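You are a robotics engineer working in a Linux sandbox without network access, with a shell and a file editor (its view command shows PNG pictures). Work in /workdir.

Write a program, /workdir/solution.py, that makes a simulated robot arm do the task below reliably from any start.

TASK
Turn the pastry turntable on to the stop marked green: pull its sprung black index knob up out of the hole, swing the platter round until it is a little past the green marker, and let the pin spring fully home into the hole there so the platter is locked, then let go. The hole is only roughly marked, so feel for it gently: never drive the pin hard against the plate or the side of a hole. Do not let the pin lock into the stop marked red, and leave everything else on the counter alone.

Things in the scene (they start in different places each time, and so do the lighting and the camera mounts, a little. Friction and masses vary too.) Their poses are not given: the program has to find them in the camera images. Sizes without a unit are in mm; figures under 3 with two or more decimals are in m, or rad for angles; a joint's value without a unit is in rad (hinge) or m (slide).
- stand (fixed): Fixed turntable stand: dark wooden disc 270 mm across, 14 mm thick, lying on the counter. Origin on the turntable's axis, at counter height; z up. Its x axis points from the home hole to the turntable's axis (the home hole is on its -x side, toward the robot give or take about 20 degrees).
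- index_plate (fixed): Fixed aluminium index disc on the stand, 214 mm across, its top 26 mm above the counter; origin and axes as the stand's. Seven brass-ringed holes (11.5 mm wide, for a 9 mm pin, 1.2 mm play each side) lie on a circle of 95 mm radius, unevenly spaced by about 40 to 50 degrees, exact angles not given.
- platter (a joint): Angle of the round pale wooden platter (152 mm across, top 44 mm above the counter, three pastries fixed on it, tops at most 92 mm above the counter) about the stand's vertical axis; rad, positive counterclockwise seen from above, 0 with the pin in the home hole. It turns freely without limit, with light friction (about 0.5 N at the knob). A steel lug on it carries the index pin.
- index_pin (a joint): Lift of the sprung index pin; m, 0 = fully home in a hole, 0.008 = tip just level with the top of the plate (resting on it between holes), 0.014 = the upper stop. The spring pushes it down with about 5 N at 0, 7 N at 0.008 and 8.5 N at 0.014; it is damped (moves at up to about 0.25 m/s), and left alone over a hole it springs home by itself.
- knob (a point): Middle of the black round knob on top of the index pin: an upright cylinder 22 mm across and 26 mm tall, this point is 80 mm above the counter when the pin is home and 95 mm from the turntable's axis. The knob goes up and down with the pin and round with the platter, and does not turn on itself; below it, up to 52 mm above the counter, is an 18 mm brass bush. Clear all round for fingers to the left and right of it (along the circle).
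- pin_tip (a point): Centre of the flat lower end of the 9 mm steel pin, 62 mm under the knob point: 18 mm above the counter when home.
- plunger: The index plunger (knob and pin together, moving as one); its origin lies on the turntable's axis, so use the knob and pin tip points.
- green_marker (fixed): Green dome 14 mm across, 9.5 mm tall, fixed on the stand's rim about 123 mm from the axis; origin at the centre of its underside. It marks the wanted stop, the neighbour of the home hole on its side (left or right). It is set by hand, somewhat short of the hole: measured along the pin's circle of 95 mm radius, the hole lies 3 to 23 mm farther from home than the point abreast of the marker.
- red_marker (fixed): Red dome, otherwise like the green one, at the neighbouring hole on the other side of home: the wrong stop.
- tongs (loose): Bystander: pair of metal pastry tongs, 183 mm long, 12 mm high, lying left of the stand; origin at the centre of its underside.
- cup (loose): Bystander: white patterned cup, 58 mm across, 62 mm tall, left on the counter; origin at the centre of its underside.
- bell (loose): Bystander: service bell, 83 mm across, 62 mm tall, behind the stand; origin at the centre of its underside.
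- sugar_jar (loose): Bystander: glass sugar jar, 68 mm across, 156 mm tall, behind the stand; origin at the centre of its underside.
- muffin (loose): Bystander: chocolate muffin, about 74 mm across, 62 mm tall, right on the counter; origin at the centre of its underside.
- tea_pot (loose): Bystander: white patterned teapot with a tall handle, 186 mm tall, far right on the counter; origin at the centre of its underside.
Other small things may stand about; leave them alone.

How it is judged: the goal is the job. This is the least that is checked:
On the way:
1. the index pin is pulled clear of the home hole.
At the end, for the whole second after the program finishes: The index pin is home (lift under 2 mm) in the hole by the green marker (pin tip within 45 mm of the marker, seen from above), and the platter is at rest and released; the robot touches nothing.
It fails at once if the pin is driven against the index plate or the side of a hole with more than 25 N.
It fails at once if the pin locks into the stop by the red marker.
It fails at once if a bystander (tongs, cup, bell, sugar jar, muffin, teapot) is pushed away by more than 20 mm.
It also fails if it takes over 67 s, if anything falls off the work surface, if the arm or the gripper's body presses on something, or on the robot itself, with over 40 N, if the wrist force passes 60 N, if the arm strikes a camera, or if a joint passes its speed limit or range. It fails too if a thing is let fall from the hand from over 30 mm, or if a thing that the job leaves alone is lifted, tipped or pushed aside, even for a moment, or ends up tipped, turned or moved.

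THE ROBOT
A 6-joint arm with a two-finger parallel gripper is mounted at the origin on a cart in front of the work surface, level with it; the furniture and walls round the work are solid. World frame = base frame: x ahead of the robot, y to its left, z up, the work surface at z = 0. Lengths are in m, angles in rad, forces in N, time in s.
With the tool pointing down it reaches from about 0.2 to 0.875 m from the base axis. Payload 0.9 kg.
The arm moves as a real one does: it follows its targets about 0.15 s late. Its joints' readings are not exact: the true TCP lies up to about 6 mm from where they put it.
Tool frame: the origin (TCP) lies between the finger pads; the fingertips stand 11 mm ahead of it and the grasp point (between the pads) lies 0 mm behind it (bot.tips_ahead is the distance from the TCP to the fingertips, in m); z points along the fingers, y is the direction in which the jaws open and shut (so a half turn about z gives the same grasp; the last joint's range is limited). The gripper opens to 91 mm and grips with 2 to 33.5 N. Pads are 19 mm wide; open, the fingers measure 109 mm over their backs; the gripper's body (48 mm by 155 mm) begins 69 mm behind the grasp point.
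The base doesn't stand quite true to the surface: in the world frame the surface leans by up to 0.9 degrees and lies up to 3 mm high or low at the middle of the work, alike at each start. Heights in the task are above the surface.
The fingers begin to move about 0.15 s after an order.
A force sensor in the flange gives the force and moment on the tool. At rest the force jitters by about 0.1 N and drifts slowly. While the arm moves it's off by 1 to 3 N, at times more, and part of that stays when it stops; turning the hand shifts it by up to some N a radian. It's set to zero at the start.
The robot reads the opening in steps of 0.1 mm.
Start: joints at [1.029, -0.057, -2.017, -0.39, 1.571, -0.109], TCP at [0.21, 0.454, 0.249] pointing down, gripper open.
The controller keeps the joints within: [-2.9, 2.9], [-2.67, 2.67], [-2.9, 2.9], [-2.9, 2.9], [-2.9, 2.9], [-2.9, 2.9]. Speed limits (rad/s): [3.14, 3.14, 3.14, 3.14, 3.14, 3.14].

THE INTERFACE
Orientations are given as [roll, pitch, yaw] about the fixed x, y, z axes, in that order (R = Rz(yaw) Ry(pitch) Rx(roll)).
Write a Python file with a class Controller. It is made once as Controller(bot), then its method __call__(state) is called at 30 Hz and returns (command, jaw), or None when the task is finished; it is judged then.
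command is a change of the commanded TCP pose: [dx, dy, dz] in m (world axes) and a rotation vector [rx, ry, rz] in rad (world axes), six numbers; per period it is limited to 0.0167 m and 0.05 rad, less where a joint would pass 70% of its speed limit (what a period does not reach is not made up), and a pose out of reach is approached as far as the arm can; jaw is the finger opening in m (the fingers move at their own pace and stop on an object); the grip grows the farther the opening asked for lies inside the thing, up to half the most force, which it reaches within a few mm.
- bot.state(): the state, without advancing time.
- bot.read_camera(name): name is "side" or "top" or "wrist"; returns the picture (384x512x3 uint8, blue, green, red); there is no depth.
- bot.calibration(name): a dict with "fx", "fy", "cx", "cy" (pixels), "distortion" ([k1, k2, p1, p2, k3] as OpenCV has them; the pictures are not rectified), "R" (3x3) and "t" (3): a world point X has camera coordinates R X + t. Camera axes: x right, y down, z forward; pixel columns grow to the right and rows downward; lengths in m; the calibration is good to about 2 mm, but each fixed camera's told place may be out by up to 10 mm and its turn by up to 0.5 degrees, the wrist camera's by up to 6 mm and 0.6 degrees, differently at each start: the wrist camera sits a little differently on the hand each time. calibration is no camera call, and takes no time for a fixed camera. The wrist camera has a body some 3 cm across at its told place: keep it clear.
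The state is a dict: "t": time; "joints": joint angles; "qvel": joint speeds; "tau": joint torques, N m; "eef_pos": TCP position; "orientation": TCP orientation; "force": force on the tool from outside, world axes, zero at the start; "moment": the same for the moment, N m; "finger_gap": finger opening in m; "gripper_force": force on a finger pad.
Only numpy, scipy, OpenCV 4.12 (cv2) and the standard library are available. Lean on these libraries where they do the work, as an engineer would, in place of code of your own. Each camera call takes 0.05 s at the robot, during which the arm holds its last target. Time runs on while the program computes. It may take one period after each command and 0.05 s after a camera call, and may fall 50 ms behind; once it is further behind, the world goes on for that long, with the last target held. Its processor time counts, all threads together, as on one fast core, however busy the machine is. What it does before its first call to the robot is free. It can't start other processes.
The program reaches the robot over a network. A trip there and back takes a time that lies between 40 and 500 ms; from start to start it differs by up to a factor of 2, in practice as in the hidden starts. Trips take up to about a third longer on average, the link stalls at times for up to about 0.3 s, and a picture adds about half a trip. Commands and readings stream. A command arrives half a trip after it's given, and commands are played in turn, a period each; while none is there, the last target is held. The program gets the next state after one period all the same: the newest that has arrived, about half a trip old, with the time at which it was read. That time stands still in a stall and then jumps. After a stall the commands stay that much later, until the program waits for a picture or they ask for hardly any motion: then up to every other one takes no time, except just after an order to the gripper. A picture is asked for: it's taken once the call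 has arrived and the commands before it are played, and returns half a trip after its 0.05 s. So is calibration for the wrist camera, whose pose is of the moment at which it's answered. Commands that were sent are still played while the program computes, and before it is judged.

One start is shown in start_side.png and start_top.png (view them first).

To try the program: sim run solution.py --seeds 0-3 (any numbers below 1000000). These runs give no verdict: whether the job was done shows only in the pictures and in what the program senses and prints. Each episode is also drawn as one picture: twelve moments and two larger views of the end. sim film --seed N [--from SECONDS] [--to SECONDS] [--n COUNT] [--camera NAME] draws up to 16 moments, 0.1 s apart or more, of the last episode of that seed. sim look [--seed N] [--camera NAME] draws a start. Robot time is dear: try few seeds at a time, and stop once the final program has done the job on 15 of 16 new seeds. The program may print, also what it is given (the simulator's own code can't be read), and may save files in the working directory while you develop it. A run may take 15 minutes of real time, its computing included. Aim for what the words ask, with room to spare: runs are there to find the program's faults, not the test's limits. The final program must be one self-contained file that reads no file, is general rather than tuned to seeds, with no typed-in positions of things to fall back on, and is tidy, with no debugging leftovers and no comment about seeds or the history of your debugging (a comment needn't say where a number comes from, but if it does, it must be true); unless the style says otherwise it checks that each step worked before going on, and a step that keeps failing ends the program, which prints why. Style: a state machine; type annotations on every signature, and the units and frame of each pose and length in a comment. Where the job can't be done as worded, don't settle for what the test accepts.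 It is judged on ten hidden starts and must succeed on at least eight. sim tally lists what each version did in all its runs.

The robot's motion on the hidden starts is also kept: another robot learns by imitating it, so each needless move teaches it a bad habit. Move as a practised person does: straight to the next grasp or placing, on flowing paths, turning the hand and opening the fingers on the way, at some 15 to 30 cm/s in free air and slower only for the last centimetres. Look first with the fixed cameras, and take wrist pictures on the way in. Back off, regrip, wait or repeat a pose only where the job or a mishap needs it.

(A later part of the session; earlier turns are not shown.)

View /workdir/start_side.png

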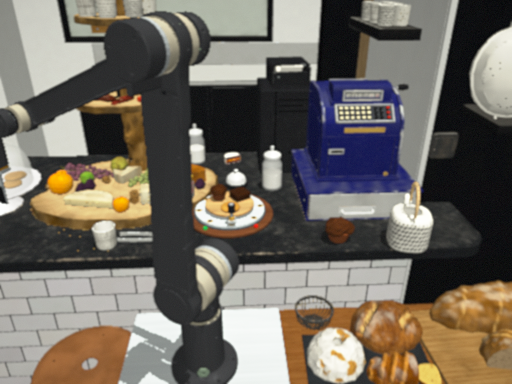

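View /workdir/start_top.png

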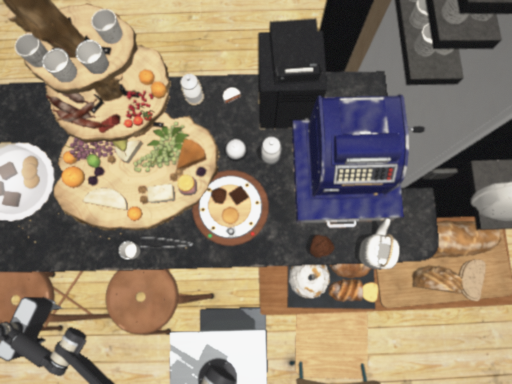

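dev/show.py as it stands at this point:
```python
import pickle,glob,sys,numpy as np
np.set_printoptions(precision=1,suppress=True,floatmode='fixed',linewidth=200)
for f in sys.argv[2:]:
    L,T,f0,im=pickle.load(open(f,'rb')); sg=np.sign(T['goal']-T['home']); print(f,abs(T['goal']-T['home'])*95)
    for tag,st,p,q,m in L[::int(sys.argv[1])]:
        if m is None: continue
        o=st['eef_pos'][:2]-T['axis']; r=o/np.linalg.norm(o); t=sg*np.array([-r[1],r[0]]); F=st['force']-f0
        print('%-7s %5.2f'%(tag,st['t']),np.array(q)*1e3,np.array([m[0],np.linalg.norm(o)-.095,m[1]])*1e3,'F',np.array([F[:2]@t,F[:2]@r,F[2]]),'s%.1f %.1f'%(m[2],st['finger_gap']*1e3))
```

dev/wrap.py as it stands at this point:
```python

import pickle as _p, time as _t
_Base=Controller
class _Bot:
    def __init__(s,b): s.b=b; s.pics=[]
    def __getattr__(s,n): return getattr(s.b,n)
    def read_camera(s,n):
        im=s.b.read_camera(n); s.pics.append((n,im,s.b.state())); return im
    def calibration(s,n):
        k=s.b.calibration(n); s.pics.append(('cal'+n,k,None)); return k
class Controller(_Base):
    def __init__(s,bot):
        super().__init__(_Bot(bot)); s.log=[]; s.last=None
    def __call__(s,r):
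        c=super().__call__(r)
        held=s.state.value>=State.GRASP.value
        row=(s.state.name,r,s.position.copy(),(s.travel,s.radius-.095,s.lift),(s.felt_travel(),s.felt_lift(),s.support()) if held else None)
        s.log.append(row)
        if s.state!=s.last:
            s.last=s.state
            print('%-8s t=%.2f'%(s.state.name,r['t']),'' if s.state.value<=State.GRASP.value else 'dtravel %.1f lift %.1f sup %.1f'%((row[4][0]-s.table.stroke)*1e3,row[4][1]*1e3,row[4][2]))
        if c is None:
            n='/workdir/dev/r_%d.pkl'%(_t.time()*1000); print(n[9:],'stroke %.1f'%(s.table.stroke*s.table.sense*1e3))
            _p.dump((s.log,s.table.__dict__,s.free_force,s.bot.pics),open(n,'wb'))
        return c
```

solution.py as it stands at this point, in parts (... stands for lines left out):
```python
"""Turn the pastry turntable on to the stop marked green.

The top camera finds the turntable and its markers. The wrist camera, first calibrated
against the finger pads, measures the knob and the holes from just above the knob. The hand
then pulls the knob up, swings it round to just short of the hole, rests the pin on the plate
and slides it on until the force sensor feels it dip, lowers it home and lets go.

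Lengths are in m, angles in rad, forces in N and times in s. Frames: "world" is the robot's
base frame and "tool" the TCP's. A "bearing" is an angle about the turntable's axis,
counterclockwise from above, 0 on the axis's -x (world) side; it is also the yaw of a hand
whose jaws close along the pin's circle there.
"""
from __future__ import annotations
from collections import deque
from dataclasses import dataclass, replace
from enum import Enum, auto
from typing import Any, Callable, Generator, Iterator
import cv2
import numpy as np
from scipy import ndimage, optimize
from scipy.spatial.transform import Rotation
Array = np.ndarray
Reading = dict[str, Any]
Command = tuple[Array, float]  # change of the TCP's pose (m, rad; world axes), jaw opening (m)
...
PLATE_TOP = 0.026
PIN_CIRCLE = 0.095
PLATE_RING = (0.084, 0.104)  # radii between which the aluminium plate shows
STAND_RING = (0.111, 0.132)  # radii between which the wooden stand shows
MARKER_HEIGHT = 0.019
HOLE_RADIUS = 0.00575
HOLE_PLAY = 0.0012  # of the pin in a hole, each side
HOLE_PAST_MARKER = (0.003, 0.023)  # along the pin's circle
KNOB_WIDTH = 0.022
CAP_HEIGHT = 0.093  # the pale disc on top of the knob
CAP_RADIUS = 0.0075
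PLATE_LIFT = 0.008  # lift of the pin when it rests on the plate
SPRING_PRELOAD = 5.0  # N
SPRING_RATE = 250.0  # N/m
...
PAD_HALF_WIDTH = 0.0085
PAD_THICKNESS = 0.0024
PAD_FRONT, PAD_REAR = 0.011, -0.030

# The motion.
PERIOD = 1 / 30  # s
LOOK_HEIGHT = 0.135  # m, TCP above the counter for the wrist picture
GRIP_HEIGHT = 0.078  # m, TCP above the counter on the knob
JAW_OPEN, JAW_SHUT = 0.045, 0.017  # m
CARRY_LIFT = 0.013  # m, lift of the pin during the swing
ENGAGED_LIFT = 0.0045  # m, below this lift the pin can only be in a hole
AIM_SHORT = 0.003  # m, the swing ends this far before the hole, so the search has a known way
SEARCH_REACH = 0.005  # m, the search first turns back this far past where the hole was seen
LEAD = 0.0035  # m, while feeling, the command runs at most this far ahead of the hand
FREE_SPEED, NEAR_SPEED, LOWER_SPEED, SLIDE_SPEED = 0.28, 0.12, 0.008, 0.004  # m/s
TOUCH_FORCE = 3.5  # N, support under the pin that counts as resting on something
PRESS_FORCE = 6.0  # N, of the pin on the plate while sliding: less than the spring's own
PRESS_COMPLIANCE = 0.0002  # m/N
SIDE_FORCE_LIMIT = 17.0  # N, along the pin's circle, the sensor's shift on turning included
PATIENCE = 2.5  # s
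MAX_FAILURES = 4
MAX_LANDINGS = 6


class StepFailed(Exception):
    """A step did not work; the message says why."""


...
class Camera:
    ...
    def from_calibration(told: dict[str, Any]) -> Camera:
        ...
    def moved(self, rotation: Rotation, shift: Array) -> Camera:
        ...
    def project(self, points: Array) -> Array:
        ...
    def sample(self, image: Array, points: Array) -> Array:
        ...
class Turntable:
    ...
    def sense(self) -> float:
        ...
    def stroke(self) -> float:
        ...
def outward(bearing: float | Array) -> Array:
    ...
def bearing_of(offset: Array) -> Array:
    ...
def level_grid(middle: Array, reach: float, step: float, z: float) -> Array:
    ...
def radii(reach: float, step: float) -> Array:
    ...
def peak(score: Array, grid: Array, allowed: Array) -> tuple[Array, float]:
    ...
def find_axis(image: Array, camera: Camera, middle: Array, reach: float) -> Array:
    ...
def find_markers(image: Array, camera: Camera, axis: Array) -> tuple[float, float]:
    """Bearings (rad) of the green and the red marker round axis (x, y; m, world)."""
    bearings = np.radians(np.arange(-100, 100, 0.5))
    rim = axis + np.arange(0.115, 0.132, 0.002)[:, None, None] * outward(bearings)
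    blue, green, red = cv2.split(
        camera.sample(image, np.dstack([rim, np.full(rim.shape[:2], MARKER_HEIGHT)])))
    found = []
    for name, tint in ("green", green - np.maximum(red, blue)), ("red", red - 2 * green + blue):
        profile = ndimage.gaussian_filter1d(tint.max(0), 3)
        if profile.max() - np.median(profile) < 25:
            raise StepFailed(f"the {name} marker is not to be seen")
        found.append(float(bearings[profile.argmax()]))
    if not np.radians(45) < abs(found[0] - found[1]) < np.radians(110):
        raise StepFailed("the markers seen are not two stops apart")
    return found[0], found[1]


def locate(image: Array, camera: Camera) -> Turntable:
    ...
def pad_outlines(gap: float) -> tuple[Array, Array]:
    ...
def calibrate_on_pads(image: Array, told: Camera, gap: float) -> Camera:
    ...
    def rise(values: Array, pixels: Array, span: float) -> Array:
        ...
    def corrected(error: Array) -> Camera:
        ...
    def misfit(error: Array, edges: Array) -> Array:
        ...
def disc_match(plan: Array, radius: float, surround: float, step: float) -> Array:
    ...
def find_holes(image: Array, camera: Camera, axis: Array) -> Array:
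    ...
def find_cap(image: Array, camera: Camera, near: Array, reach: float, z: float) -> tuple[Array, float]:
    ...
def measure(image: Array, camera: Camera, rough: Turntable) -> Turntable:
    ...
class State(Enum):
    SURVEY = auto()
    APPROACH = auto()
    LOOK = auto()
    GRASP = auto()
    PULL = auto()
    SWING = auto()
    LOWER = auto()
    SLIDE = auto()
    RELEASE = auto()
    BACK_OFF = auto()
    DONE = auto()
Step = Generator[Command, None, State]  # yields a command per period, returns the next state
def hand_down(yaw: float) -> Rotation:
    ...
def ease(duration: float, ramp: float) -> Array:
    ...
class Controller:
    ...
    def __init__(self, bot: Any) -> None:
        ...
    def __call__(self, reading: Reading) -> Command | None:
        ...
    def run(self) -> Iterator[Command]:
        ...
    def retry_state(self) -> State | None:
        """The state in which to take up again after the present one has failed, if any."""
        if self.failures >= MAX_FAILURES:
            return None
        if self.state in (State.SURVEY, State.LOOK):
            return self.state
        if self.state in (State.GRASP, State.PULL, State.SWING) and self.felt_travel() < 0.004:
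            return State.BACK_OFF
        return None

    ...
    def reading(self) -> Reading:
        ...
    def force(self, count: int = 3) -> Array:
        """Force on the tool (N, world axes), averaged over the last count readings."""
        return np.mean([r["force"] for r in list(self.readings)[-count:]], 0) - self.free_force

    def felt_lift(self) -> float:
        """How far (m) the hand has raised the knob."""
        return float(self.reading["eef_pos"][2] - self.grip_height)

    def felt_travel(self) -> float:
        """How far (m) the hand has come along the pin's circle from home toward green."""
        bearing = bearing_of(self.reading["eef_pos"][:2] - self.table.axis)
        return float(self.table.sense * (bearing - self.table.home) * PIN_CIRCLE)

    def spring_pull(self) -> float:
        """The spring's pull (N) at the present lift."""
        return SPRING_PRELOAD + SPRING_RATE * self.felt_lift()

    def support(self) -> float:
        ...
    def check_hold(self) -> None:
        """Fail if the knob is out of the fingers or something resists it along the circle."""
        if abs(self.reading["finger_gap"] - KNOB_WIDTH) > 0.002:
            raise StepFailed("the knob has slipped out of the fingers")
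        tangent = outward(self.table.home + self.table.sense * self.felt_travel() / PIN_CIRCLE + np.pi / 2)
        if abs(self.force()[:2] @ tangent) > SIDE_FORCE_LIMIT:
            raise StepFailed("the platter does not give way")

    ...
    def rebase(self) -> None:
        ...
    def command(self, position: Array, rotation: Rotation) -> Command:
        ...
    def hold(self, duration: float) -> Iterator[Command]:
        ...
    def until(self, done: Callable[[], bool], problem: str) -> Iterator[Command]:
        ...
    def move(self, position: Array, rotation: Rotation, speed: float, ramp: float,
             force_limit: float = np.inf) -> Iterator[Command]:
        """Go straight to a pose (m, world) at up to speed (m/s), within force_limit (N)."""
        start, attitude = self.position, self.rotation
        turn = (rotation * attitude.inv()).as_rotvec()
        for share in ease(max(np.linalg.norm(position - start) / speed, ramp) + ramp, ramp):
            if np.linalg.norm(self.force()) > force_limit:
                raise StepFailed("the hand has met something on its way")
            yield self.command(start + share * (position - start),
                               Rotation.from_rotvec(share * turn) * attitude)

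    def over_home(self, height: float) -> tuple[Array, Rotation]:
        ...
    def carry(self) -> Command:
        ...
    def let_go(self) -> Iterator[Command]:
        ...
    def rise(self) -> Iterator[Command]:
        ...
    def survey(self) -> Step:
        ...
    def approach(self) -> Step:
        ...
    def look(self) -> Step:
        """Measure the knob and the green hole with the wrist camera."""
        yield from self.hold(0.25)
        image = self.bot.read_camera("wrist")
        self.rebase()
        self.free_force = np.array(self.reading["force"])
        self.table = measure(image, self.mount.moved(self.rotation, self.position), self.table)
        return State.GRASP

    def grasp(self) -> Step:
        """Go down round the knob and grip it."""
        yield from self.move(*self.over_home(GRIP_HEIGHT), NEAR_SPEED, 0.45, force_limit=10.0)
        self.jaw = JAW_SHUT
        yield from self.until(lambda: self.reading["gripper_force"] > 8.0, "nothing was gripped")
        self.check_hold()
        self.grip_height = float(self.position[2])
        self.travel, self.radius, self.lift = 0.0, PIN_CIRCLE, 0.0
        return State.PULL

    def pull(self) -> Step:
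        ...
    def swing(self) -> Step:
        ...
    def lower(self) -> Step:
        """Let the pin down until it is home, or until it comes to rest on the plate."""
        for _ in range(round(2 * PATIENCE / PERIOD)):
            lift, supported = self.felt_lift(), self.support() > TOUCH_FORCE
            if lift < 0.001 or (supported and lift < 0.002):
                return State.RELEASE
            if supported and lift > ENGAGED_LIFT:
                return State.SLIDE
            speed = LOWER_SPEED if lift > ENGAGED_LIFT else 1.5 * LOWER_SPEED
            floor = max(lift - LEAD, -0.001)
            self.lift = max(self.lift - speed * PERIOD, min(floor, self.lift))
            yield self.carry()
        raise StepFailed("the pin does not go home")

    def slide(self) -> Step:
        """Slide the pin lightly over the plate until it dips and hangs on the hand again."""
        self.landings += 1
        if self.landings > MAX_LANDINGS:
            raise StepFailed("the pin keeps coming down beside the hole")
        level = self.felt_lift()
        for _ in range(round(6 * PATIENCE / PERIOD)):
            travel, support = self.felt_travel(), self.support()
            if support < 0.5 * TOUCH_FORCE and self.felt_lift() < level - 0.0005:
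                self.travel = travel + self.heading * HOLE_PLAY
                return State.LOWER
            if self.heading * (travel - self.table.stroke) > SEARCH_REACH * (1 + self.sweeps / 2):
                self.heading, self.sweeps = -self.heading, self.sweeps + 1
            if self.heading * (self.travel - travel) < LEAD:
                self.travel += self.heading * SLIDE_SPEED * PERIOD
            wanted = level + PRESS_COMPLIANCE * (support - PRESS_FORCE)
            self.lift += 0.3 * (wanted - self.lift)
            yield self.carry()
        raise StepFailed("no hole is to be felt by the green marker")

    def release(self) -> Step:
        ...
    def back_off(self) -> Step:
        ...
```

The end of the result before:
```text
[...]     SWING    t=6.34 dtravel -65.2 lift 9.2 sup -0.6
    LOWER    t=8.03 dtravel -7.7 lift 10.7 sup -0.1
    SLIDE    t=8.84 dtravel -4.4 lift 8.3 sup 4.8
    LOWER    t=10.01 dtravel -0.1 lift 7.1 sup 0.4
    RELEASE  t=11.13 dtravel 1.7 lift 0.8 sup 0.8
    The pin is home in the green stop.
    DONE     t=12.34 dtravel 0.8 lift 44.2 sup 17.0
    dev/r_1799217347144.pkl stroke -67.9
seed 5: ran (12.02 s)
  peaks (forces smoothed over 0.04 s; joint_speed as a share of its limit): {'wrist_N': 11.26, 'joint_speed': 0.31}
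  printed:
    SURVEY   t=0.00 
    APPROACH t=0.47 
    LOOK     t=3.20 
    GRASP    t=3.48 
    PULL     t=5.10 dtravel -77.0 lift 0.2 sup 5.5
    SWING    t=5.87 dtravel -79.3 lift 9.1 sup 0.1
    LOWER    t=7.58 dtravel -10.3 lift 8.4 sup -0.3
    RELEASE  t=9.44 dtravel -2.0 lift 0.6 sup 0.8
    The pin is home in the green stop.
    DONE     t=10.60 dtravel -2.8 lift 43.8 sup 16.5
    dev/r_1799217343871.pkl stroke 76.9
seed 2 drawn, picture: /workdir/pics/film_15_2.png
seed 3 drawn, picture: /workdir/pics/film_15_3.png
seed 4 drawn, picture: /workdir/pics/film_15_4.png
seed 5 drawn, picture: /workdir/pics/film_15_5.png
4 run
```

```bash
cd /workdir; python dev/show.py 3 dev/r_1799217349283.pkl dev/r_1799217347144.pkl; sim film --seed 4 --from 4.5 --to 13.5 --n 12 --camera wrist
```

View /workdir/pics/film_15_2.png

```text
dev/r_1799217349283.pkl 76.43439024944932
GRASP    3.76 [0.0 0.0 0.0] [ -0.3  -6.1 137.8] F [-0.2  0.9 -0.3] s39.3 45.0
GRASP    4.12 [0.0 0.0 0.0] [ -0.3  -6.8 137.8] F [0.2 0.4 0.1] s39.5 45.0
GRASP    4.22 [0.0 0.0 0.0] [ -0.3  -6.9 137.8] F [-0.1  0.1 -0.1] s39.5 45.0
GRASP    4.33 [0.0 0.0 0.0] [ -0.2  -6.9 137.7] F [ 0.2 -0.0 -0.1] s39.5 45.0
GRASP    4.42 [0.0 0.0 0.0] [  0.3  -7.6 137.1] F [-0.0  0.3  0.5] s39.6 45.0
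GRASP    4.53 [0.0 0.0 0.0] [  0.4  -7.4 132.7] F [-0.1  1.1  0.9] s38.7 45.0
GRASP    4.62 [0.0 0.0 0.0] [ -0.1  -6.4 125.2] F [0.9 0.6 0.2] s36.3 45.0
GRASP    4.72 [0.0 0.0 0.0] [ -0.9  -5.1 114.7] F [ 0.3 -0.5 -0.1] s34.1 45.0
GRASP    4.83 [0.0 0.0 0.0] [ -1.2  -3.9 103.5] F [-0.7 -0.0 -0.9] s30.3 45.0
GRASP    4.92 [0.0 0.0 0.0] [-0.8 -2.3 93.2] F [ 0.4  1.1 -0.8] s27.7 45.0
GRASP    5.03 [0.0 0.0 0.0] [-0.4 -1.1 85.5] F [ 0.2  0.1 -1.3] s25.0 45.0
GRASP    5.12 [0.0 0.0 0.0] [ 0.2 -0.3 81.3] F [ 0.8  0.3 -0.9] s24.3 45.0
GRASP    5.22 [0.0 0.0 0.0] [ 1.0  0.1 79.8] F [ 0.7  1.1 -0.6] s24.5 45.0
GRASP    5.33 [0.0 0.0 0.0] [ 0.9  0.1 79.4] F [ 0.2  0.5 -0.3] s24.7 38.9
GRASP    5.42 [0.0 0.0 0.0] [ 0.9  0.1 79.3] F [-0.1  0.9  0.1] s24.7 27.6
PULL     5.52 [ 0.0 -0.1  0.2] [ 0.2 -0.3  0.2] F [ 0.5  0.5 -0.2] s4.7 21.6
PULL     5.62 [ 0.0 -0.1  1.7] [ 0.2 -0.3  0.2] F [ 0.6  0.4 -0.2] s4.8 21.6
PULL     5.72 [ 0.0 -0.2  5.1] [ 0.2 -0.3  0.1] F [0.5 0.4 0.0] s5.0 21.6
PULL     5.83 [ 0.0 -0.2  9.1] [ 0.2 -0.3  0.2] F [0.8 0.1 0.1] s5.0 21.6
PULL     5.92 [ 0.0 -0.2 12.0] [-0.4 -0.2  0.3] F [ 2.5 -5.5 -6.4] s1.2 21.6
PULL     6.03 [ 0.0 -0.1 13.0] [-2.0  0.1  2.0] F [ 2.2 -6.5 -8.4] s-2.6 21.6
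PULL     6.12 [ 0.0 -0.1 13.0] [-2.1  0.1  5.2] F [ 2.6 -6.7 -9.0] s-2.6 21.6
PULL     6.22 [ 0.0 -0.1 13.0] [-2.2  0.1  7.9] F [ 2.2 -6.9 -8.9] s-2.2 21.6
SWING    6.33 [ 0.0 -0.1 13.0] [-2.4  0.1  9.3] F [ 2.6 -7.1 -9.0] s-1.7 21.6
SWING    6.42 [ 0.3 -0.0 13.0] [-2.4  0.1  9.8] F [ 2.5 -6.9 -9.1] s-1.7 21.6
SWING    6.53 [ 1.5  0.0 13.0] [-2.4  0.1  9.9] F [ 2.4 -6.5 -9.2] s-1.5 21.6
SWING    6.62 [ 3.9  0.0 13.0] [-2.4  0.1 10.0] F [ 2.5 -6.6 -8.8] s-1.5 21.6
SWING    6.72 [ 7.7  0.1 13.0] [-2.7  0.2  9.8] F [ 0.5 -6.2 -9.7] s-1.9 21.6
SWING    6.83 [13.1  0.1 13.0] [-2.1  0.2  9.9] F [ 1.2 -6.5 -8.3] s-1.5 21.6
SWING    6.92 [19.8  0.2 13.0] [-0.7  0.3 10.1] F [ 0.3 -5.3 -8.1] s-1.0 21.6
SWING    7.03 [27.4  0.2 13.0] [ 2.7  0.2 10.1] F [-0.2 -5.1 -8.8] s-1.0 21.6
SWING    7.12 [35.4  0.2 13.0] [7.1 0.2 9.9] F [ 0.3 -5.4 -8.1] s-1.2 21.6
SWING    7.23 [43.4  0.2 13.0] [14.3  0.1  9.7] F [ 0.9 -3.2 -8.0] s-0.6 21.6
SWING    7.33 [51.2  0.1 13.0] [20.9  0.0  9.4] F [ 0.0 -2.6 -8.5] s-0.8 21.6
SWING    7.42 [58.2  0.1 13.0] [28.6 -0.1  9.1] F [ 1.8 -1.6 -8.9] s-1.2 21.6
SWING    7.53 [64.1 -0.0 13.0] [37.1 -0.2  8.8] F [ 1.7 -2.2 -7.9] s-0.9 21.6
SWING    7.62 [68.4 -0.1 13.0] [44.1 -0.3  8.6] F [ 1.2 -1.7 -8.1] s-0.5 21.6
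SWING    7.72 [71.3 -0.2 13.0] [51.3 -0.4  8.4] F [ 1.2 -1.2 -9.4] s-1.7 21.6
SWING    7.83 [72.8 -0.3 13.0] [57.3 -0.4  8.3] F [ 1.0 -0.8 -7.4] s-0.9 21.6
SWING    7.92 [73.4 -0.3 13.0] [62.1 -0.5  8.2] F [ 0.6 -1.3 -7.6] s-0.9 21.6
LOWER    8.03 [73.4 -0.4 12.7] [65.4 -0.5  8.2] F [ 0.8 -1.7 -7.5] s0.2 21.6
LOWER    8.12 [73.4 -0.5 11.9] [67.8 -0.6  8.7] F [-0.0 -1.7 -7.5] s0.3 21.6
LOWER    8.22 [73.4 -0.5 11.1] [69.5 -0.6  9.5] F [-1.0 -0.8 -8.8] s-0.7 21.6
LOWER    8.32 [73.4 -0.6 10.3] [70.3 -0.6  9.8] F [-2.1 -0.9 -8.8] s-0.7 21.6
LOWER    8.43 [73.4 -0.6  9.5] [71.2 -0.5  9.9] F [-0.7 -1.0 -8.6] s-0.7 21.6
LOWER    8.53 [73.4 -0.5  8.7] [72.3 -0.4 10.1] F [-1.9 -0.9 -8.3] s-0.6 21.6
LOWER    8.62 [73.4 -0.5  7.9] [72.9 -0.3  9.8] F [-0.7 -0.5 -8.7] s-0.7 21.6
LOWER    8.72 [73.4 -0.4  7.1] [73.3 -0.3  9.5] F [-1.6 -0.8 -8.8] s-0.4 21.6
LOWER    8.83 [73.4 -0.3  6.3] [73.9 -0.2  9.1] F [-0.6 -0.6 -7.5] s-0.3 21.6
LOWER    8.93 [73.4 -0.3  5.5] [74.1 -0.2  8.5] F [-1.3 -1.0 -8.1] s-0.1 21.6
LOWER    9.03 [73.4 -0.2  4.7] [74.3 -0.2  7.9] F [-2.4 -0.7 -8.1] s-0.4 21.6
LOWER    9.12 [73.4 -0.2  4.1] [74.8 -0.1  7.6] F [-0.5 -1.3 -7.0] s-0.0 21.6
LOWER    9.22 [73.4 -0.1  3.4] [75.0 -0.1  6.9] F [-0.6 -0.4 -8.2] s-0.5 21.6
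LOWER    9.33 [73.4 -0.1  2.6] [74.9 -0.1  6.0] F [-0.2 -0.5 -7.4] s-0.4 21.6
LOWER    9.43 [73.4 -0.1  1.8] [74.9 -0.0  5.3] F [ 0.0 -1.3 -6.6] s0.1 21.6
LOWER    9.53 [73.4 -0.1  1.0] [74.7 -0.0  4.5] F [ 0.5 -0.3 -6.4] s0.2 21.6
LOWER    9.62 [73.4 -0.1  0.2] [74.6 -0.0  3.7] F [ 0.4 -0.9 -6.4] s0.2 21.6
LOWER    9.62 [73.4 -0.0  0.2] [74.6 -0.0  3.7] F [ 0.4 -0.9 -6.4] s0.2 21.6
LOWER    9.82 [73.4 -0.0 -1.0] [74.4 -0.0  2.1] F [ 1.2 -1.4 -6.2] s0.1 21.6
LOWER    9.93 [73.4 -0.0 -1.0] [74.3  0.0  1.5] F [ 1.2 -1.0 -6.5] s-0.4 21.6
RELEASE 10.03 [73.4 -0.0 -1.0] [74.2 -0.0  0.9] F [ 1.0 -1.7 -5.6] s-0.1 21.6
RELEASE 10.12 [73.4 -0.0 -1.0] [74.2  0.0  0.3] F [ 0.7 -1.1 -4.0] s0.6 21.6
RELEASE 10.22 [73.4 -0.0 -1.0] [74.4  0.0  0.2] F [ 0.5 -1.0 -3.2] s2.4 21.6
RELEASE 10.33 [73.4 -0.0 -1.0] [74.5  0.0  0.2] F [ 0.3 -1.1 -1.5] s3.2 22.1
RELEASE 10.42 [73.4 -0.0 -1.0] [74.9 -0.0  0.5] F [ 0.6 -1.0 -0.5] s5.2 30.8
RELEASE 10.53 [73.4 -0.0 -1.0] [74.9 -0.0  0.4] F [ 0.5 -0.8 -0.8] s4.8 43.2
RELEASE 10.62 [73.4 -0.0 -1.0] [74.7  0.0  0.2] F [ 0.9 -1.2 -0.7] s5.2 44.7
RELEASE 10.72 [73.4 -0.0 -1.0] [74.2  0.1 -0.2] F [ 1.0 -2.0 -0.9] s4.8 44.9
RELEASE 10.83 [73.4 -0.0 -1.0] [72.8  0.6  1.8] F [ 0.9 -0.3 -0.9] s5.1 45.0
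RELEASE 10.93 [73.4 -0.0 -1.0] [72.5  1.0  8.2] F [ 1.1 -0.8 -0.7] s7.1 45.0
RELEASE 11.03 [73.4 -0.0 -1.0] [73.4  1.3 20.0] F [ 0.7 -1.0 -0.9] s9.8 45.0
RELEASE 11.12 [73.4 -0.0 -1.0] [73.7  1.1 30.7] F [ 0.1 -1.4 -0.1] s13.2 45.0
DONE    11.22 [73.4 -0.0 -1.0] [73.8  0.9 41.7] F [ 1.0 -0.9  0.1] s15.8 45.0
dev/r_1799217347144.pkl 67.90911891012271
GRASP    3.77 [0.0 0.0 0.0] [ -4.1  12.6 137.8] F [0.0 0.1 0.4] s39.7 45.0
GRASP    3.97 [0.0 0.0 0.0] [ -4.1  12.1 137.8] F [0.0 0.0 0.0] s39.5 45.0
GRASP    4.20 [0.0 0.0 0.0] [ -4.1  11.9 137.9] F [0.0 0.0 0.1] s39.5 45.0
GRASP    4.31 [0.0 0.0 0.0] [ -4.1  11.9 137.8] F [-0.4  0.3  0.3] s39.6 45.0
GRASP    4.41 [0.0 0.0 0.0] [ -4.2  11.5 137.3] F [-0.4  0.3  0.4] s39.4 45.0
GRASP    4.51 [0.0 0.0 0.0] [ -4.6  10.4 135.3] F [-0.4 -0.7 -0.1] s39.0 45.0
GRASP    4.61 [0.0 0.0 0.0] [ -4.7   9.0 129.8] F [-0.5 -0.7  0.6] s37.8 45.0
GRASP    4.70 [0.0 0.0 0.0] [ -4.0   7.7 121.4] F [-0.7 -0.3  0.6] s35.6 45.0
GRASP    4.80 [0.0 0.0 0.0] [ -3.0   5.9 110.7] F [-1.1 -0.5  1.0] s33.5 45.0
GRASP    4.91 [0.0 0.0 0.0] [-2.1  3.8 98.9] F [-0.3 -0.9 -0.4] s30.3 45.0
GRASP    5.01 [0.0 0.0 0.0] [-1.3  2.1 89.6] F [ 0.4 -0.2 -0.6] s27.3 45.0
GRASP    5.11 [0.0 0.0 0.0] [-0.7  0.9 83.1] F [ 0.3 -0.0 -0.8] s25.3 45.0
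GRASP    5.20 [0.0 0.0 0.0] [-0.4  0.3 80.1] F [-0.2 -0.8  0.1] s24.8 45.0
GRASP    5.30 [0.0 0.0 0.0] [-0.2 -0.1 78.9] F [-0.2 -0.7  0.6] s25.1 44.4
GRASP    5.40 [0.0 0.0 0.0] [-0.2 -0.3 78.6] F [ 0.1 -0.6  0.4] s25.1 33.5
PULL     5.51 [ 0.0 -0.1  0.0] [ 0.1 -0.4  0.2] F [-0.1 -0.7  0.5] s5.4 21.6
PULL     5.61 [ 0.0 -0.2  1.0] [ 0.1 -0.4  0.2] F [ 0.2 -0.5  0.5] s5.3 21.6
PULL     5.70 [ 0.0 -0.2  3.9] [ 0.1 -0.4  0.2] F [ 0.0 -0.4  0.5] s5.6 21.6
PULL     5.81 [ 0.0 -0.3  7.9] [ 0.1 -0.4  0.2] F [ 0.1 -0.6  0.4] s5.5 21.6
PULL     5.91 [ 0.0 -0.3 11.3] [ 0.2 -0.3  0.3] F [-1.2 -4.1 -2.7] s4.4 21.6
PULL     6.01 [ 0.0 -0.3 12.8] [ 0.8 -0.3  1.5] F [-2.3 -7.7 -7.4] s-1.4 21.6
PULL     6.10 [ 0.0 -0.3 13.0] [ 0.8 -0.3  4.3] F [-1.9 -8.0 -8.0] s-1.8 21.6
PULL     6.21 [ 0.0 -0.3 13.0] [ 1.9 -0.2  7.2] F [-1.6 -8.3 -8.1] s-1.5 21.6
PULL     6.31 [ 0.0 -0.3 13.0] [ 2.7 -0.0  8.8] F [-1.9 -7.3 -8.0] s-1.1 21.6
SWING    6.40 [ 0.1 -0.2 13.0] [ 2.7 -0.0  9.6] F [-2.2 -7.5 -7.4] s-0.3 21.6
SWING    6.51 [ 0.9 -0.1 13.0] [ 2.7 -0.0  9.8] F [-1.8 -7.6 -7.9] s-0.5 21.6
SWING    6.60 [ 2.6 -0.1 13.0] [ 2.7 -0.0  9.9] F [-1.6 -7.6 -7.6] s-0.3 21.6
SWING    6.71 [ 5.6 -0.1 13.0] [ 2.9 -0.0 10.0] F [-2.0 -7.1 -7.9] s-0.3 21.6
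SWING    6.80 [ 9.9 -0.1 13.0] [ 3.6 -0.1 10.1] F [-0.8 -5.7 -8.1] s-0.6 21.6
SWING    6.91 [15.4 -0.1 13.0] [ 5.5 -0.0 10.1] F [-0.6 -6.5 -8.1] s-0.8 21.6
SWING    7.00 [21.9 -0.0 13.0] [ 8.1 -0.0 10.2] F [-1.2 -6.6 -7.9] s-0.4 21.6
SWING    7.10 [28.9 -0.0 13.0] [12.2  0.1 10.3] F [-0.8 -6.5 -8.2] s-0.4 21.6
SWING    7.20 [36.0  0.0 13.0] [17.3  0.1 10.3] F [-0.2 -6.8 -8.3] s-0.8 21.6
SWING    7.31 [43.0  0.1 13.0] [24.0  0.2 10.4] F [ 1.1 -8.4 -7.4] s-0.0 21.6
SWING    7.39 [49.5  0.1 13.0] [29.4  0.3 10.5] F [ 1.2 -9.0 -8.3] s-0.7 21.6
SWING    7.51 [55.0  0.2 13.0] [37.2  0.4 11.2] F [ 2.7 -9.0 -8.2] s-0.6 21.6
SWING    7.61 [59.4  0.3 13.0] [43.4  0.6 11.4] F [ 3.6 -7.9 -7.9] s-0.2 21.6
SWING    7.71 [62.3  0.5 13.0] [48.0  0.9 11.0] F [ 3.7 -8.9 -7.1] s0.1 21.6
SWING    7.81 [64.1  0.7 13.0] [53.2  0.9 11.0] F [ 3.9 -8.5 -8.6] s-0.5 21.6
SWING    7.91 [64.8  0.8 13.0] [57.4  1.0 11.0] F [ 5.1 -7.1 -8.0] s-0.5 21.6
SWING    8.01 [64.9  0.9 13.0] [59.7  1.2 10.7] F [ 4.2 -7.1 -8.1] s-0.7 21.6
LOWER    8.11 [64.9  1.0 12.2] [61.4  1.2 10.8] F [ 3.5 -7.2 -8.5] s-0.1 21.6
LOWER    8.21 [64.9  1.1 11.4] [62.3  1.2 10.8] F [ 4.6 -7.9 -8.5] s-0.1 21.6
LOWER    8.31 [64.9  1.1 10.6] [62.5  1.2 10.7] F [ 4.7 -8.2 -7.9] s0.2 21.6
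LOWER    8.41 [64.9  1.2  9.8] [62.7  1.2 10.2] F [ 4.3 -6.9 -7.8] s0.2 21.6
LOWER    8.51 [64.9  1.2  9.0] [62.8  1.2  9.6] F [ 4.2 -5.8 -8.0] s0.2 21.6
LOWER    8.61 [64.9  1.2  8.2] [63.0  1.2  8.9] F [ 3.5 -5.8 -7.8] s-0.0 21.6
LOWER    8.71 [64.9  1.2  7.4] [63.3  1.2  8.5] F [ 2.9 -5.4 -7.3] s0.3 21.6
LOWER    8.81 [64.9  1.2  6.6] [63.4  1.1  8.3] F [-0.3 -2.0 -2.7] s3.3 21.6
SLIDE    8.91 [65.3  1.1  7.8] [63.5  1.1  8.2] F [-2.3  1.5  2.4] s8.0 21.6
SLIDE    9.01 [65.7  1.1  8.8] [63.6  1.0  8.1] F [-4.5  4.7  6.3] s12.6 21.6
SLIDE    9.11 [66.1  1.1  9.5] [63.6  1.0  8.0] F [-4.4  4.3  6.4] s14.1 21.6
SLIDE    9.20 [66.5  1.0  9.8] [63.7  1.0  8.0] F [-4.2  3.7  6.6] s14.1 21.6
SLIDE    9.30 [66.9  1.1  9.6] [63.7  1.1  8.1] F [-3.5  0.3  3.0] s11.6 21.6
SLIDE    9.41 [67.3  1.1  9.1] [64.4  1.2  8.3] F [ 0.8 -3.1 -2.7] s7.1 21.6
SLIDE    9.49 [67.7  1.1  8.1] [65.3  1.3  8.5] F [ 3.0 -6.5 -7.3] s1.4 21.6
SLIDE    9.60 [68.1  1.2  7.5] [65.9  1.3  8.6] F [ 1.9 -6.3 -7.3] s0.7 21.6
SLIDE    9.71 [68.5  1.2  7.4] [66.3  1.3  8.2] F [ 0.5 -5.1 -4.2] s2.1 21.6
SLIDE    9.81 [68.9  1.2  7.8] [66.6  1.2  7.9] F [-1.5 -3.1 -1.4] s5.3 21.6
SLIDE    9.90 [69.3  1.2  8.2] [66.9  1.2  7.6] F [-2.8 -1.5 -0.6] s6.8 21.6
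LOWER   10.01 [69.0  1.2  7.7] [67.8  1.3  7.1] F [ 1.6 -6.0 -7.3] s0.4 21.6
LOWER   10.11 [69.0  1.3  6.9] [68.3  1.3  7.1] F [ 1.2 -5.1 -7.7] s-0.2 21.6
LOWER   10.21 [69.0  1.3  6.1] [68.6  1.3  7.3] F [ 1.2 -4.9 -6.9] s0.4 21.6
LOWER   10.30 [69.0  1.3  5.3] [68.6  1.3  7.1] F [ 0.8 -5.0 -6.9] s0.4 21.6
LOWER   10.41 [69.0  1.3  4.5] [68.7  1.3  6.5] F [-0.4 -3.2 -6.9] s0.4 21.6
LOWER   10.51 [69.0  1.3  3.7] [69.6  1.4  6.0] F [ 0.7 -2.3 -6.3] s0.9 21.6
LOWER   10.61 [69.0  1.4  2.9] [69.7  1.4  5.3] F [ 1.0 -1.6 -6.0] s0.9 21.6
LOWER   10.70 [69.0  1.4  2.1] [69.7  1.4  4.6] F [ 1.1 -1.7 -6.2] s0.5 21.6
LOWER   10.80 [69.0  1.4  0.9] [69.7  1.4  3.9] F [ 1.0 -1.8 -6.1] s0.3 21.6
LOWER   10.90 [69.0  1.4 -0.3] [69.7  1.4  3.1] F [ 1.5 -0.6 -5.6] s0.6 21.6
LOWER   11.01 [69.0  1.4 -1.0] [69.7  1.4  2.1] F [ 1.9 -0.6 -5.3] s0.6 21.6
LOWER   11.11 [69.0  1.4 -1.0] [69.6  1.4  1.1] F [ 1.8 -0.8 -5.3] s0.8 21.6
RELEASE 11.21 [69.0  1.4 -1.0] [69.7  1.4  0.3] F [0.6 3.5 1.0] s4.2 21.6
RELEASE 11.29 [69.0  1.4 -1.0] [69.9  1.4  0.3] F [0.3 5.1 2.7] s8.2 21.6
RELEASE 11.41 [69.0  1.4 -1.0] [70.0  1.4  0.3] F [-0.0  5.4  3.0] s8.7 21.6
RELEASE 11.51 [69.0  1.4 -1.0] [71.1  0.5  1.2] F [ 4.0 -1.0  0.1] s6.3 29.7
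RELEASE 11.61 [69.0  1.4 -1.0] [71.2  0.7  0.9] F [ 3.7 -0.9 -0.0] s5.7 41.9
RELEASE 11.71 [69.0  1.4 -1.0] [71.2  1.1  0.4] F [ 4.3 -1.4 -0.2] s5.4 44.6
RELEASE 11.81 [69.0  1.4 -1.0] [71.0  1.6 -0.0] F [ 4.4 -1.5  0.4] s5.8 44.9
RELEASE 11.91 [69.0  1.4 -1.0] [70.3  2.6  1.4] F [ 3.3 -0.9  0.0] s5.9 45.0
RELEASE 12.01 [69.0  1.4 -1.0] [69.3  2.2  8.2] F [ 3.3 -1.7 -0.0] s7.5 45.0
RELEASE 12.11 [69.0  1.4 -1.0] [68.9  1.3 18.6] F [ 3.8 -1.2 -0.6] s9.8 45.0
RELEASE 12.21 [69.0  1.4 -1.0] [68.6  0.9 29.8] F [ 3.3 -0.5 -0.0] s13.0 45.0
RELEASE 12.31 [69.0  1.4 -1.0] [68.6  0.7 40.9] F [ 3.3 -0.7 -0.0] s15.6 45.0
picture: /workdir/pics/part_0_4.png
```

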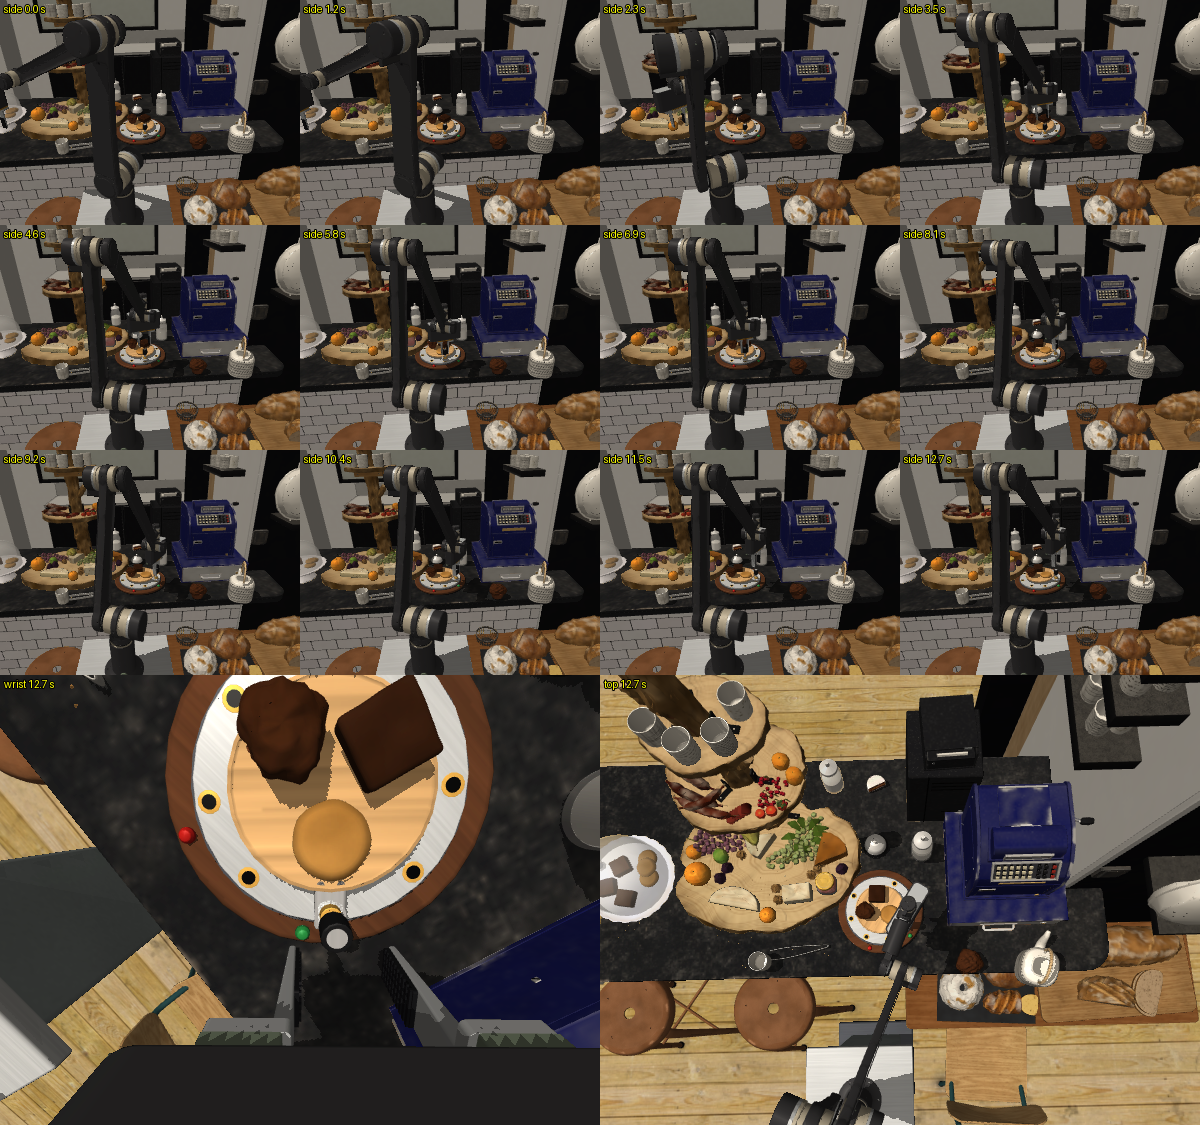

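```bash
cd /workdir; python - <<'E'
s=open('solution.py').read()
def rep(a,b):
    global s
    assert s.count(a)==1,a
    s=s.replace(a,b)
rep("CARRY_LIFT = 0.013  # m, lift of the pin during the swing","CARRY_LIFT = 0.015  # m, commanded for the swing; under the spring's pull the arm gives 2 to 4 mm")
rep("ENGAGED_LIFT = 0.0045 ","ENGAGED_LIFT = 0.006 ")
rep("AIM_SHORT = 0.003 ","AIM_SHORT = 0.0025 ")
rep("LEAD = 0.0035  # m, while feeling, the command runs at most this far ahead of the hand\n",
"""LEAD = 0.0035  # m, while feeling, the command runs at most this far ahead of the hand
LANDING_LEAD = 0.002  # m, the same downward where the pin may meet the plate
""")
rep("FREE_SPEED, NEAR_SPEED, LOWER_SPEED, SLIDE_SPEED = 0.28, 0.12, 0.008, 0.004  # m/s","FREE_SPEED, NEAR_SPEED, LOWER_SPEED, FEEL_SPEED = 0.28, 0.12, 0.012, 0.004  # m/s")
rep("SLIDE_SPEED * PERIOD","FEEL_SPEED * PERIOD")
rep("PRESS_FORCE = 6.0  # N, of the pin on the plate while sliding: less than the spring's own\nPRESS_COMPLIANCE = 0.0002","PRESS_FORCE = 7.0  # N, of the pin on the plate while sliding: the spring's own\nPRESS_COMPLIANCE = 0.0001")
rep("MAX_LANDINGS = 6","MAX_LANDINGS = 12")
rep('''            if lift < 0.001 or (supported and lift < 0.002):
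                return State.RELEASE
            if supported and lift > ENGAGED_LIFT:
                return State.SLIDE
            speed = LOWER_SPEED if lift > ENGAGED_LIFT else 1.5 * LOWER_SPEED
            floor = max(lift - LEAD, -0.001)
''','''            if lift < HOME_LIFT:
                return State.RELEASE
            if supported and lift > ENGAGED_LIFT:
                return State.SLIDE
            landing = lift > ENGAGED_LIFT and self.lift < PLATE_LIFT + 0.0005
            speed, lead = (FEEL_SPEED, LANDING_LEAD) if landing else (LOWER_SPEED, LEAD)
            floor = max(lift - lead, -0.001)
''')
rep("AIM_SHORT =","HOME_LIFT = 0.0015  # m, below this lift the pin is home\nAIM_SHORT =")
rep("range(round(2 * PATIENCE / PERIOD))","range(round(3 * PATIENCE / PERIOD))")
rep("if support < 0.5 * TOUCH_FORCE and self.felt_lift() < level - 0.0005:","if support < 0.5 * TOUCH_FORCE:")
rep("until it dips and hangs on the hand again","until the plate no longer holds it up")
rep('''        if self.state in (State.GRASP, State.PULL, State.SWING) and self.felt_travel() < 0.004:
''','''        if self.state in (State.GRASP, State.PULL):
            return State.BACK_OFF
        if self.state is State.SWING and self.felt_travel() < 0.004:
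''')
rep('''             force_limit: float = np.inf) -> Iterator[Command]:
        """Go straight to a pose (m, world) at up to speed (m/s), within force_limit (N)."""
''','''             force_limit: float = np.inf, bend: float = 1.0) -> Iterator[Command]:
        """Go to a pose (m, world) at up to speed (m/s), failing beyond force_limit (N).

        The path is straight for a bend of 1; a greater one lines the hand up before it gets down.
        """
''')
rep('''            yield self.command(start + share * (position - start),
                               Rotation.from_rotvec(share * turn) * attitude)
''','''            across = 1 - max(1 - share, 0.0) ** bend
            yield self.command(start + np.array([across, across, share]) * (position - start),
                               Rotation.from_rotvec(across * turn) * attitude)
''')
rep("NEAR_SPEED, 0.45, force_limit=10.0)","NEAR_SPEED, 0.45,\n                             force_limit=10.0, bend=2.5)")
rep("self.hold(0.25)","self.hold(0.2)")
rep("np.arange(-100, 100, 0.5)","np.arange(-90, 90, 0.5)")
rep("""        tangent = outward(self.table.home + self.table.sense * self.felt_travel() / PIN_CIRCLE + np.pi / 2)
""","""        tangent = outward(self.felt_bearing() + np.pi / 2)
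""")
rep('''    def felt_travel(self) -> float:
        """How far (m) the hand has come along the pin's circle from home toward green."""
        bearing = bearing_of(self.reading["eef_pos"][:2] - self.table.axis)
        return float(self.table.sense * (bearing - self.table.home) * PIN_CIRCLE)
''','''    def felt_bearing(self) -> float:
        """The hand's bearing (rad)."""
        return float(bearing_of(self.reading["eef_pos"][:2] - self.table.axis))

    def felt_travel(self) -> float:
        """How far (m) the hand has come along the pin's circle from home toward green."""
        return self.table.sense * (self.felt_bearing() - self.table.home) * PIN_CIRCLE
''')
rep("until the force sensor feels it dip,","until the force sensor feels the hole,")
open('solution.py','w').write(s)
E
cat >> dev/wrap.py <<'E'
E
sed -i "s/        if c is None:/        if c is None:\n            print('max support %.1f'%max([x[4][2] for x in s.log if x[0] in('LOWER','SLIDE')]+[0]),'min swing lift %.1f'%(1e3*min([x[4][1] for x in s.log if x[0]=='SWING']+[1])))/" dev/wrap.py
cat solution.py dev/wrap.py > dev/logged.py
cat dev/logged.py > dev/fault.py; cat >> dev/fault.py <<'E'
_m=measure; _n=[0]
def measure(i,c,r):
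    T=_m(i,c,r); _n[0]+=1
    if _n[0]==1 and T.sense<0: return replace(T,counter=T.counter+.035)   # grips air
    return replace(T,goal=T.goal+T.sense*(.006 if T.sense>0 else -.004)/.095)
E
sim run dev/fault.py --seeds 0-1
```

```text
seed 0: ran (21.44 s)
  peaks (forces smoothed over 0.04 s; joint_speed as a share of its limit): {'wrist_N': 13.0, 'joint_speed': 0.34}
  printed:
    SURVEY   t=0.00 
    APPROACH t=0.55 
    LOOK     t=3.35 
    GRASP    t=3.56 
    GRASP failed: nothing was gripped; trying again
    BACK_OFF t=7.20 dtravel -68.4 lift 114.2 sup 34.3
    APPROACH t=8.64 
    LOOK     t=10.03 
    GRASP    t=10.23 
    PULL     t=12.18 dtravel -64.0 lift 0.1 sup 4.5
    SWING    t=12.83 dtravel -64.5 lift 9.0 sup -2.1
    LOWER    t=14.53 dtravel -9.1 lift 11.1 sup 0.3
    SLIDE    t=15.74 dtravel -1.5 lift 8.1 sup 3.5
    LOWER    t=17.40 dtravel 3.0 lift 7.5 sup 1.2
    RELEASE  t=18.81 dtravel 4.7 lift 1.4 sup 0.3
    The pin is home in the green stop.
    DONE     t=20.00 dtravel 4.1 lift 42.1 sup 15.8
    max support 9.2 min swing lift 9.0
    dev/r_1799217491583.pkl stroke -64.1
seed 1: ran (17.93 s, 0.05 s of it while the program computed)
  peaks (forces smoothed over 0.04 s; joint_speed as a share of its limit): {'wrist_N': 11.61, 'joint_speed': 0.32}
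  printed:
    SURVEY   t=0.00 
    APPROACH t=0.52 
    LOOK     t=3.22 
    GRASP    t=3.42 
    PULL     t=5.16 dtravel -82.0 lift 0.2 sup 6.1
    SWING    t=5.86 dtravel -84.8 lift 9.6 sup -1.1
    LOWER    t=7.55 dtravel -10.7 lift 9.8 sup 0.1
    SLIDE    t=8.82 dtravel -1.1 lift 8.2 sup 4.2
    LOWER    t=13.94 dtravel -6.2 lift 7.0 sup 0.8
    RELEASE  t=15.22 dtravel -7.3 lift 1.3 sup 0.1
    The pin is home in the green stop.
    DONE     t=16.45 dtravel -7.1 lift 38.0 sup 14.5
    max support 7.3 min swing lift 9.6
    dev/r_1799217487952.pkl stroke 82.1
seed 0 drawn, picture: /workdir/pics/film_17_0.png
seed 1 drawn, picture: /workdir/pics/film_17_1.png
2 run
```

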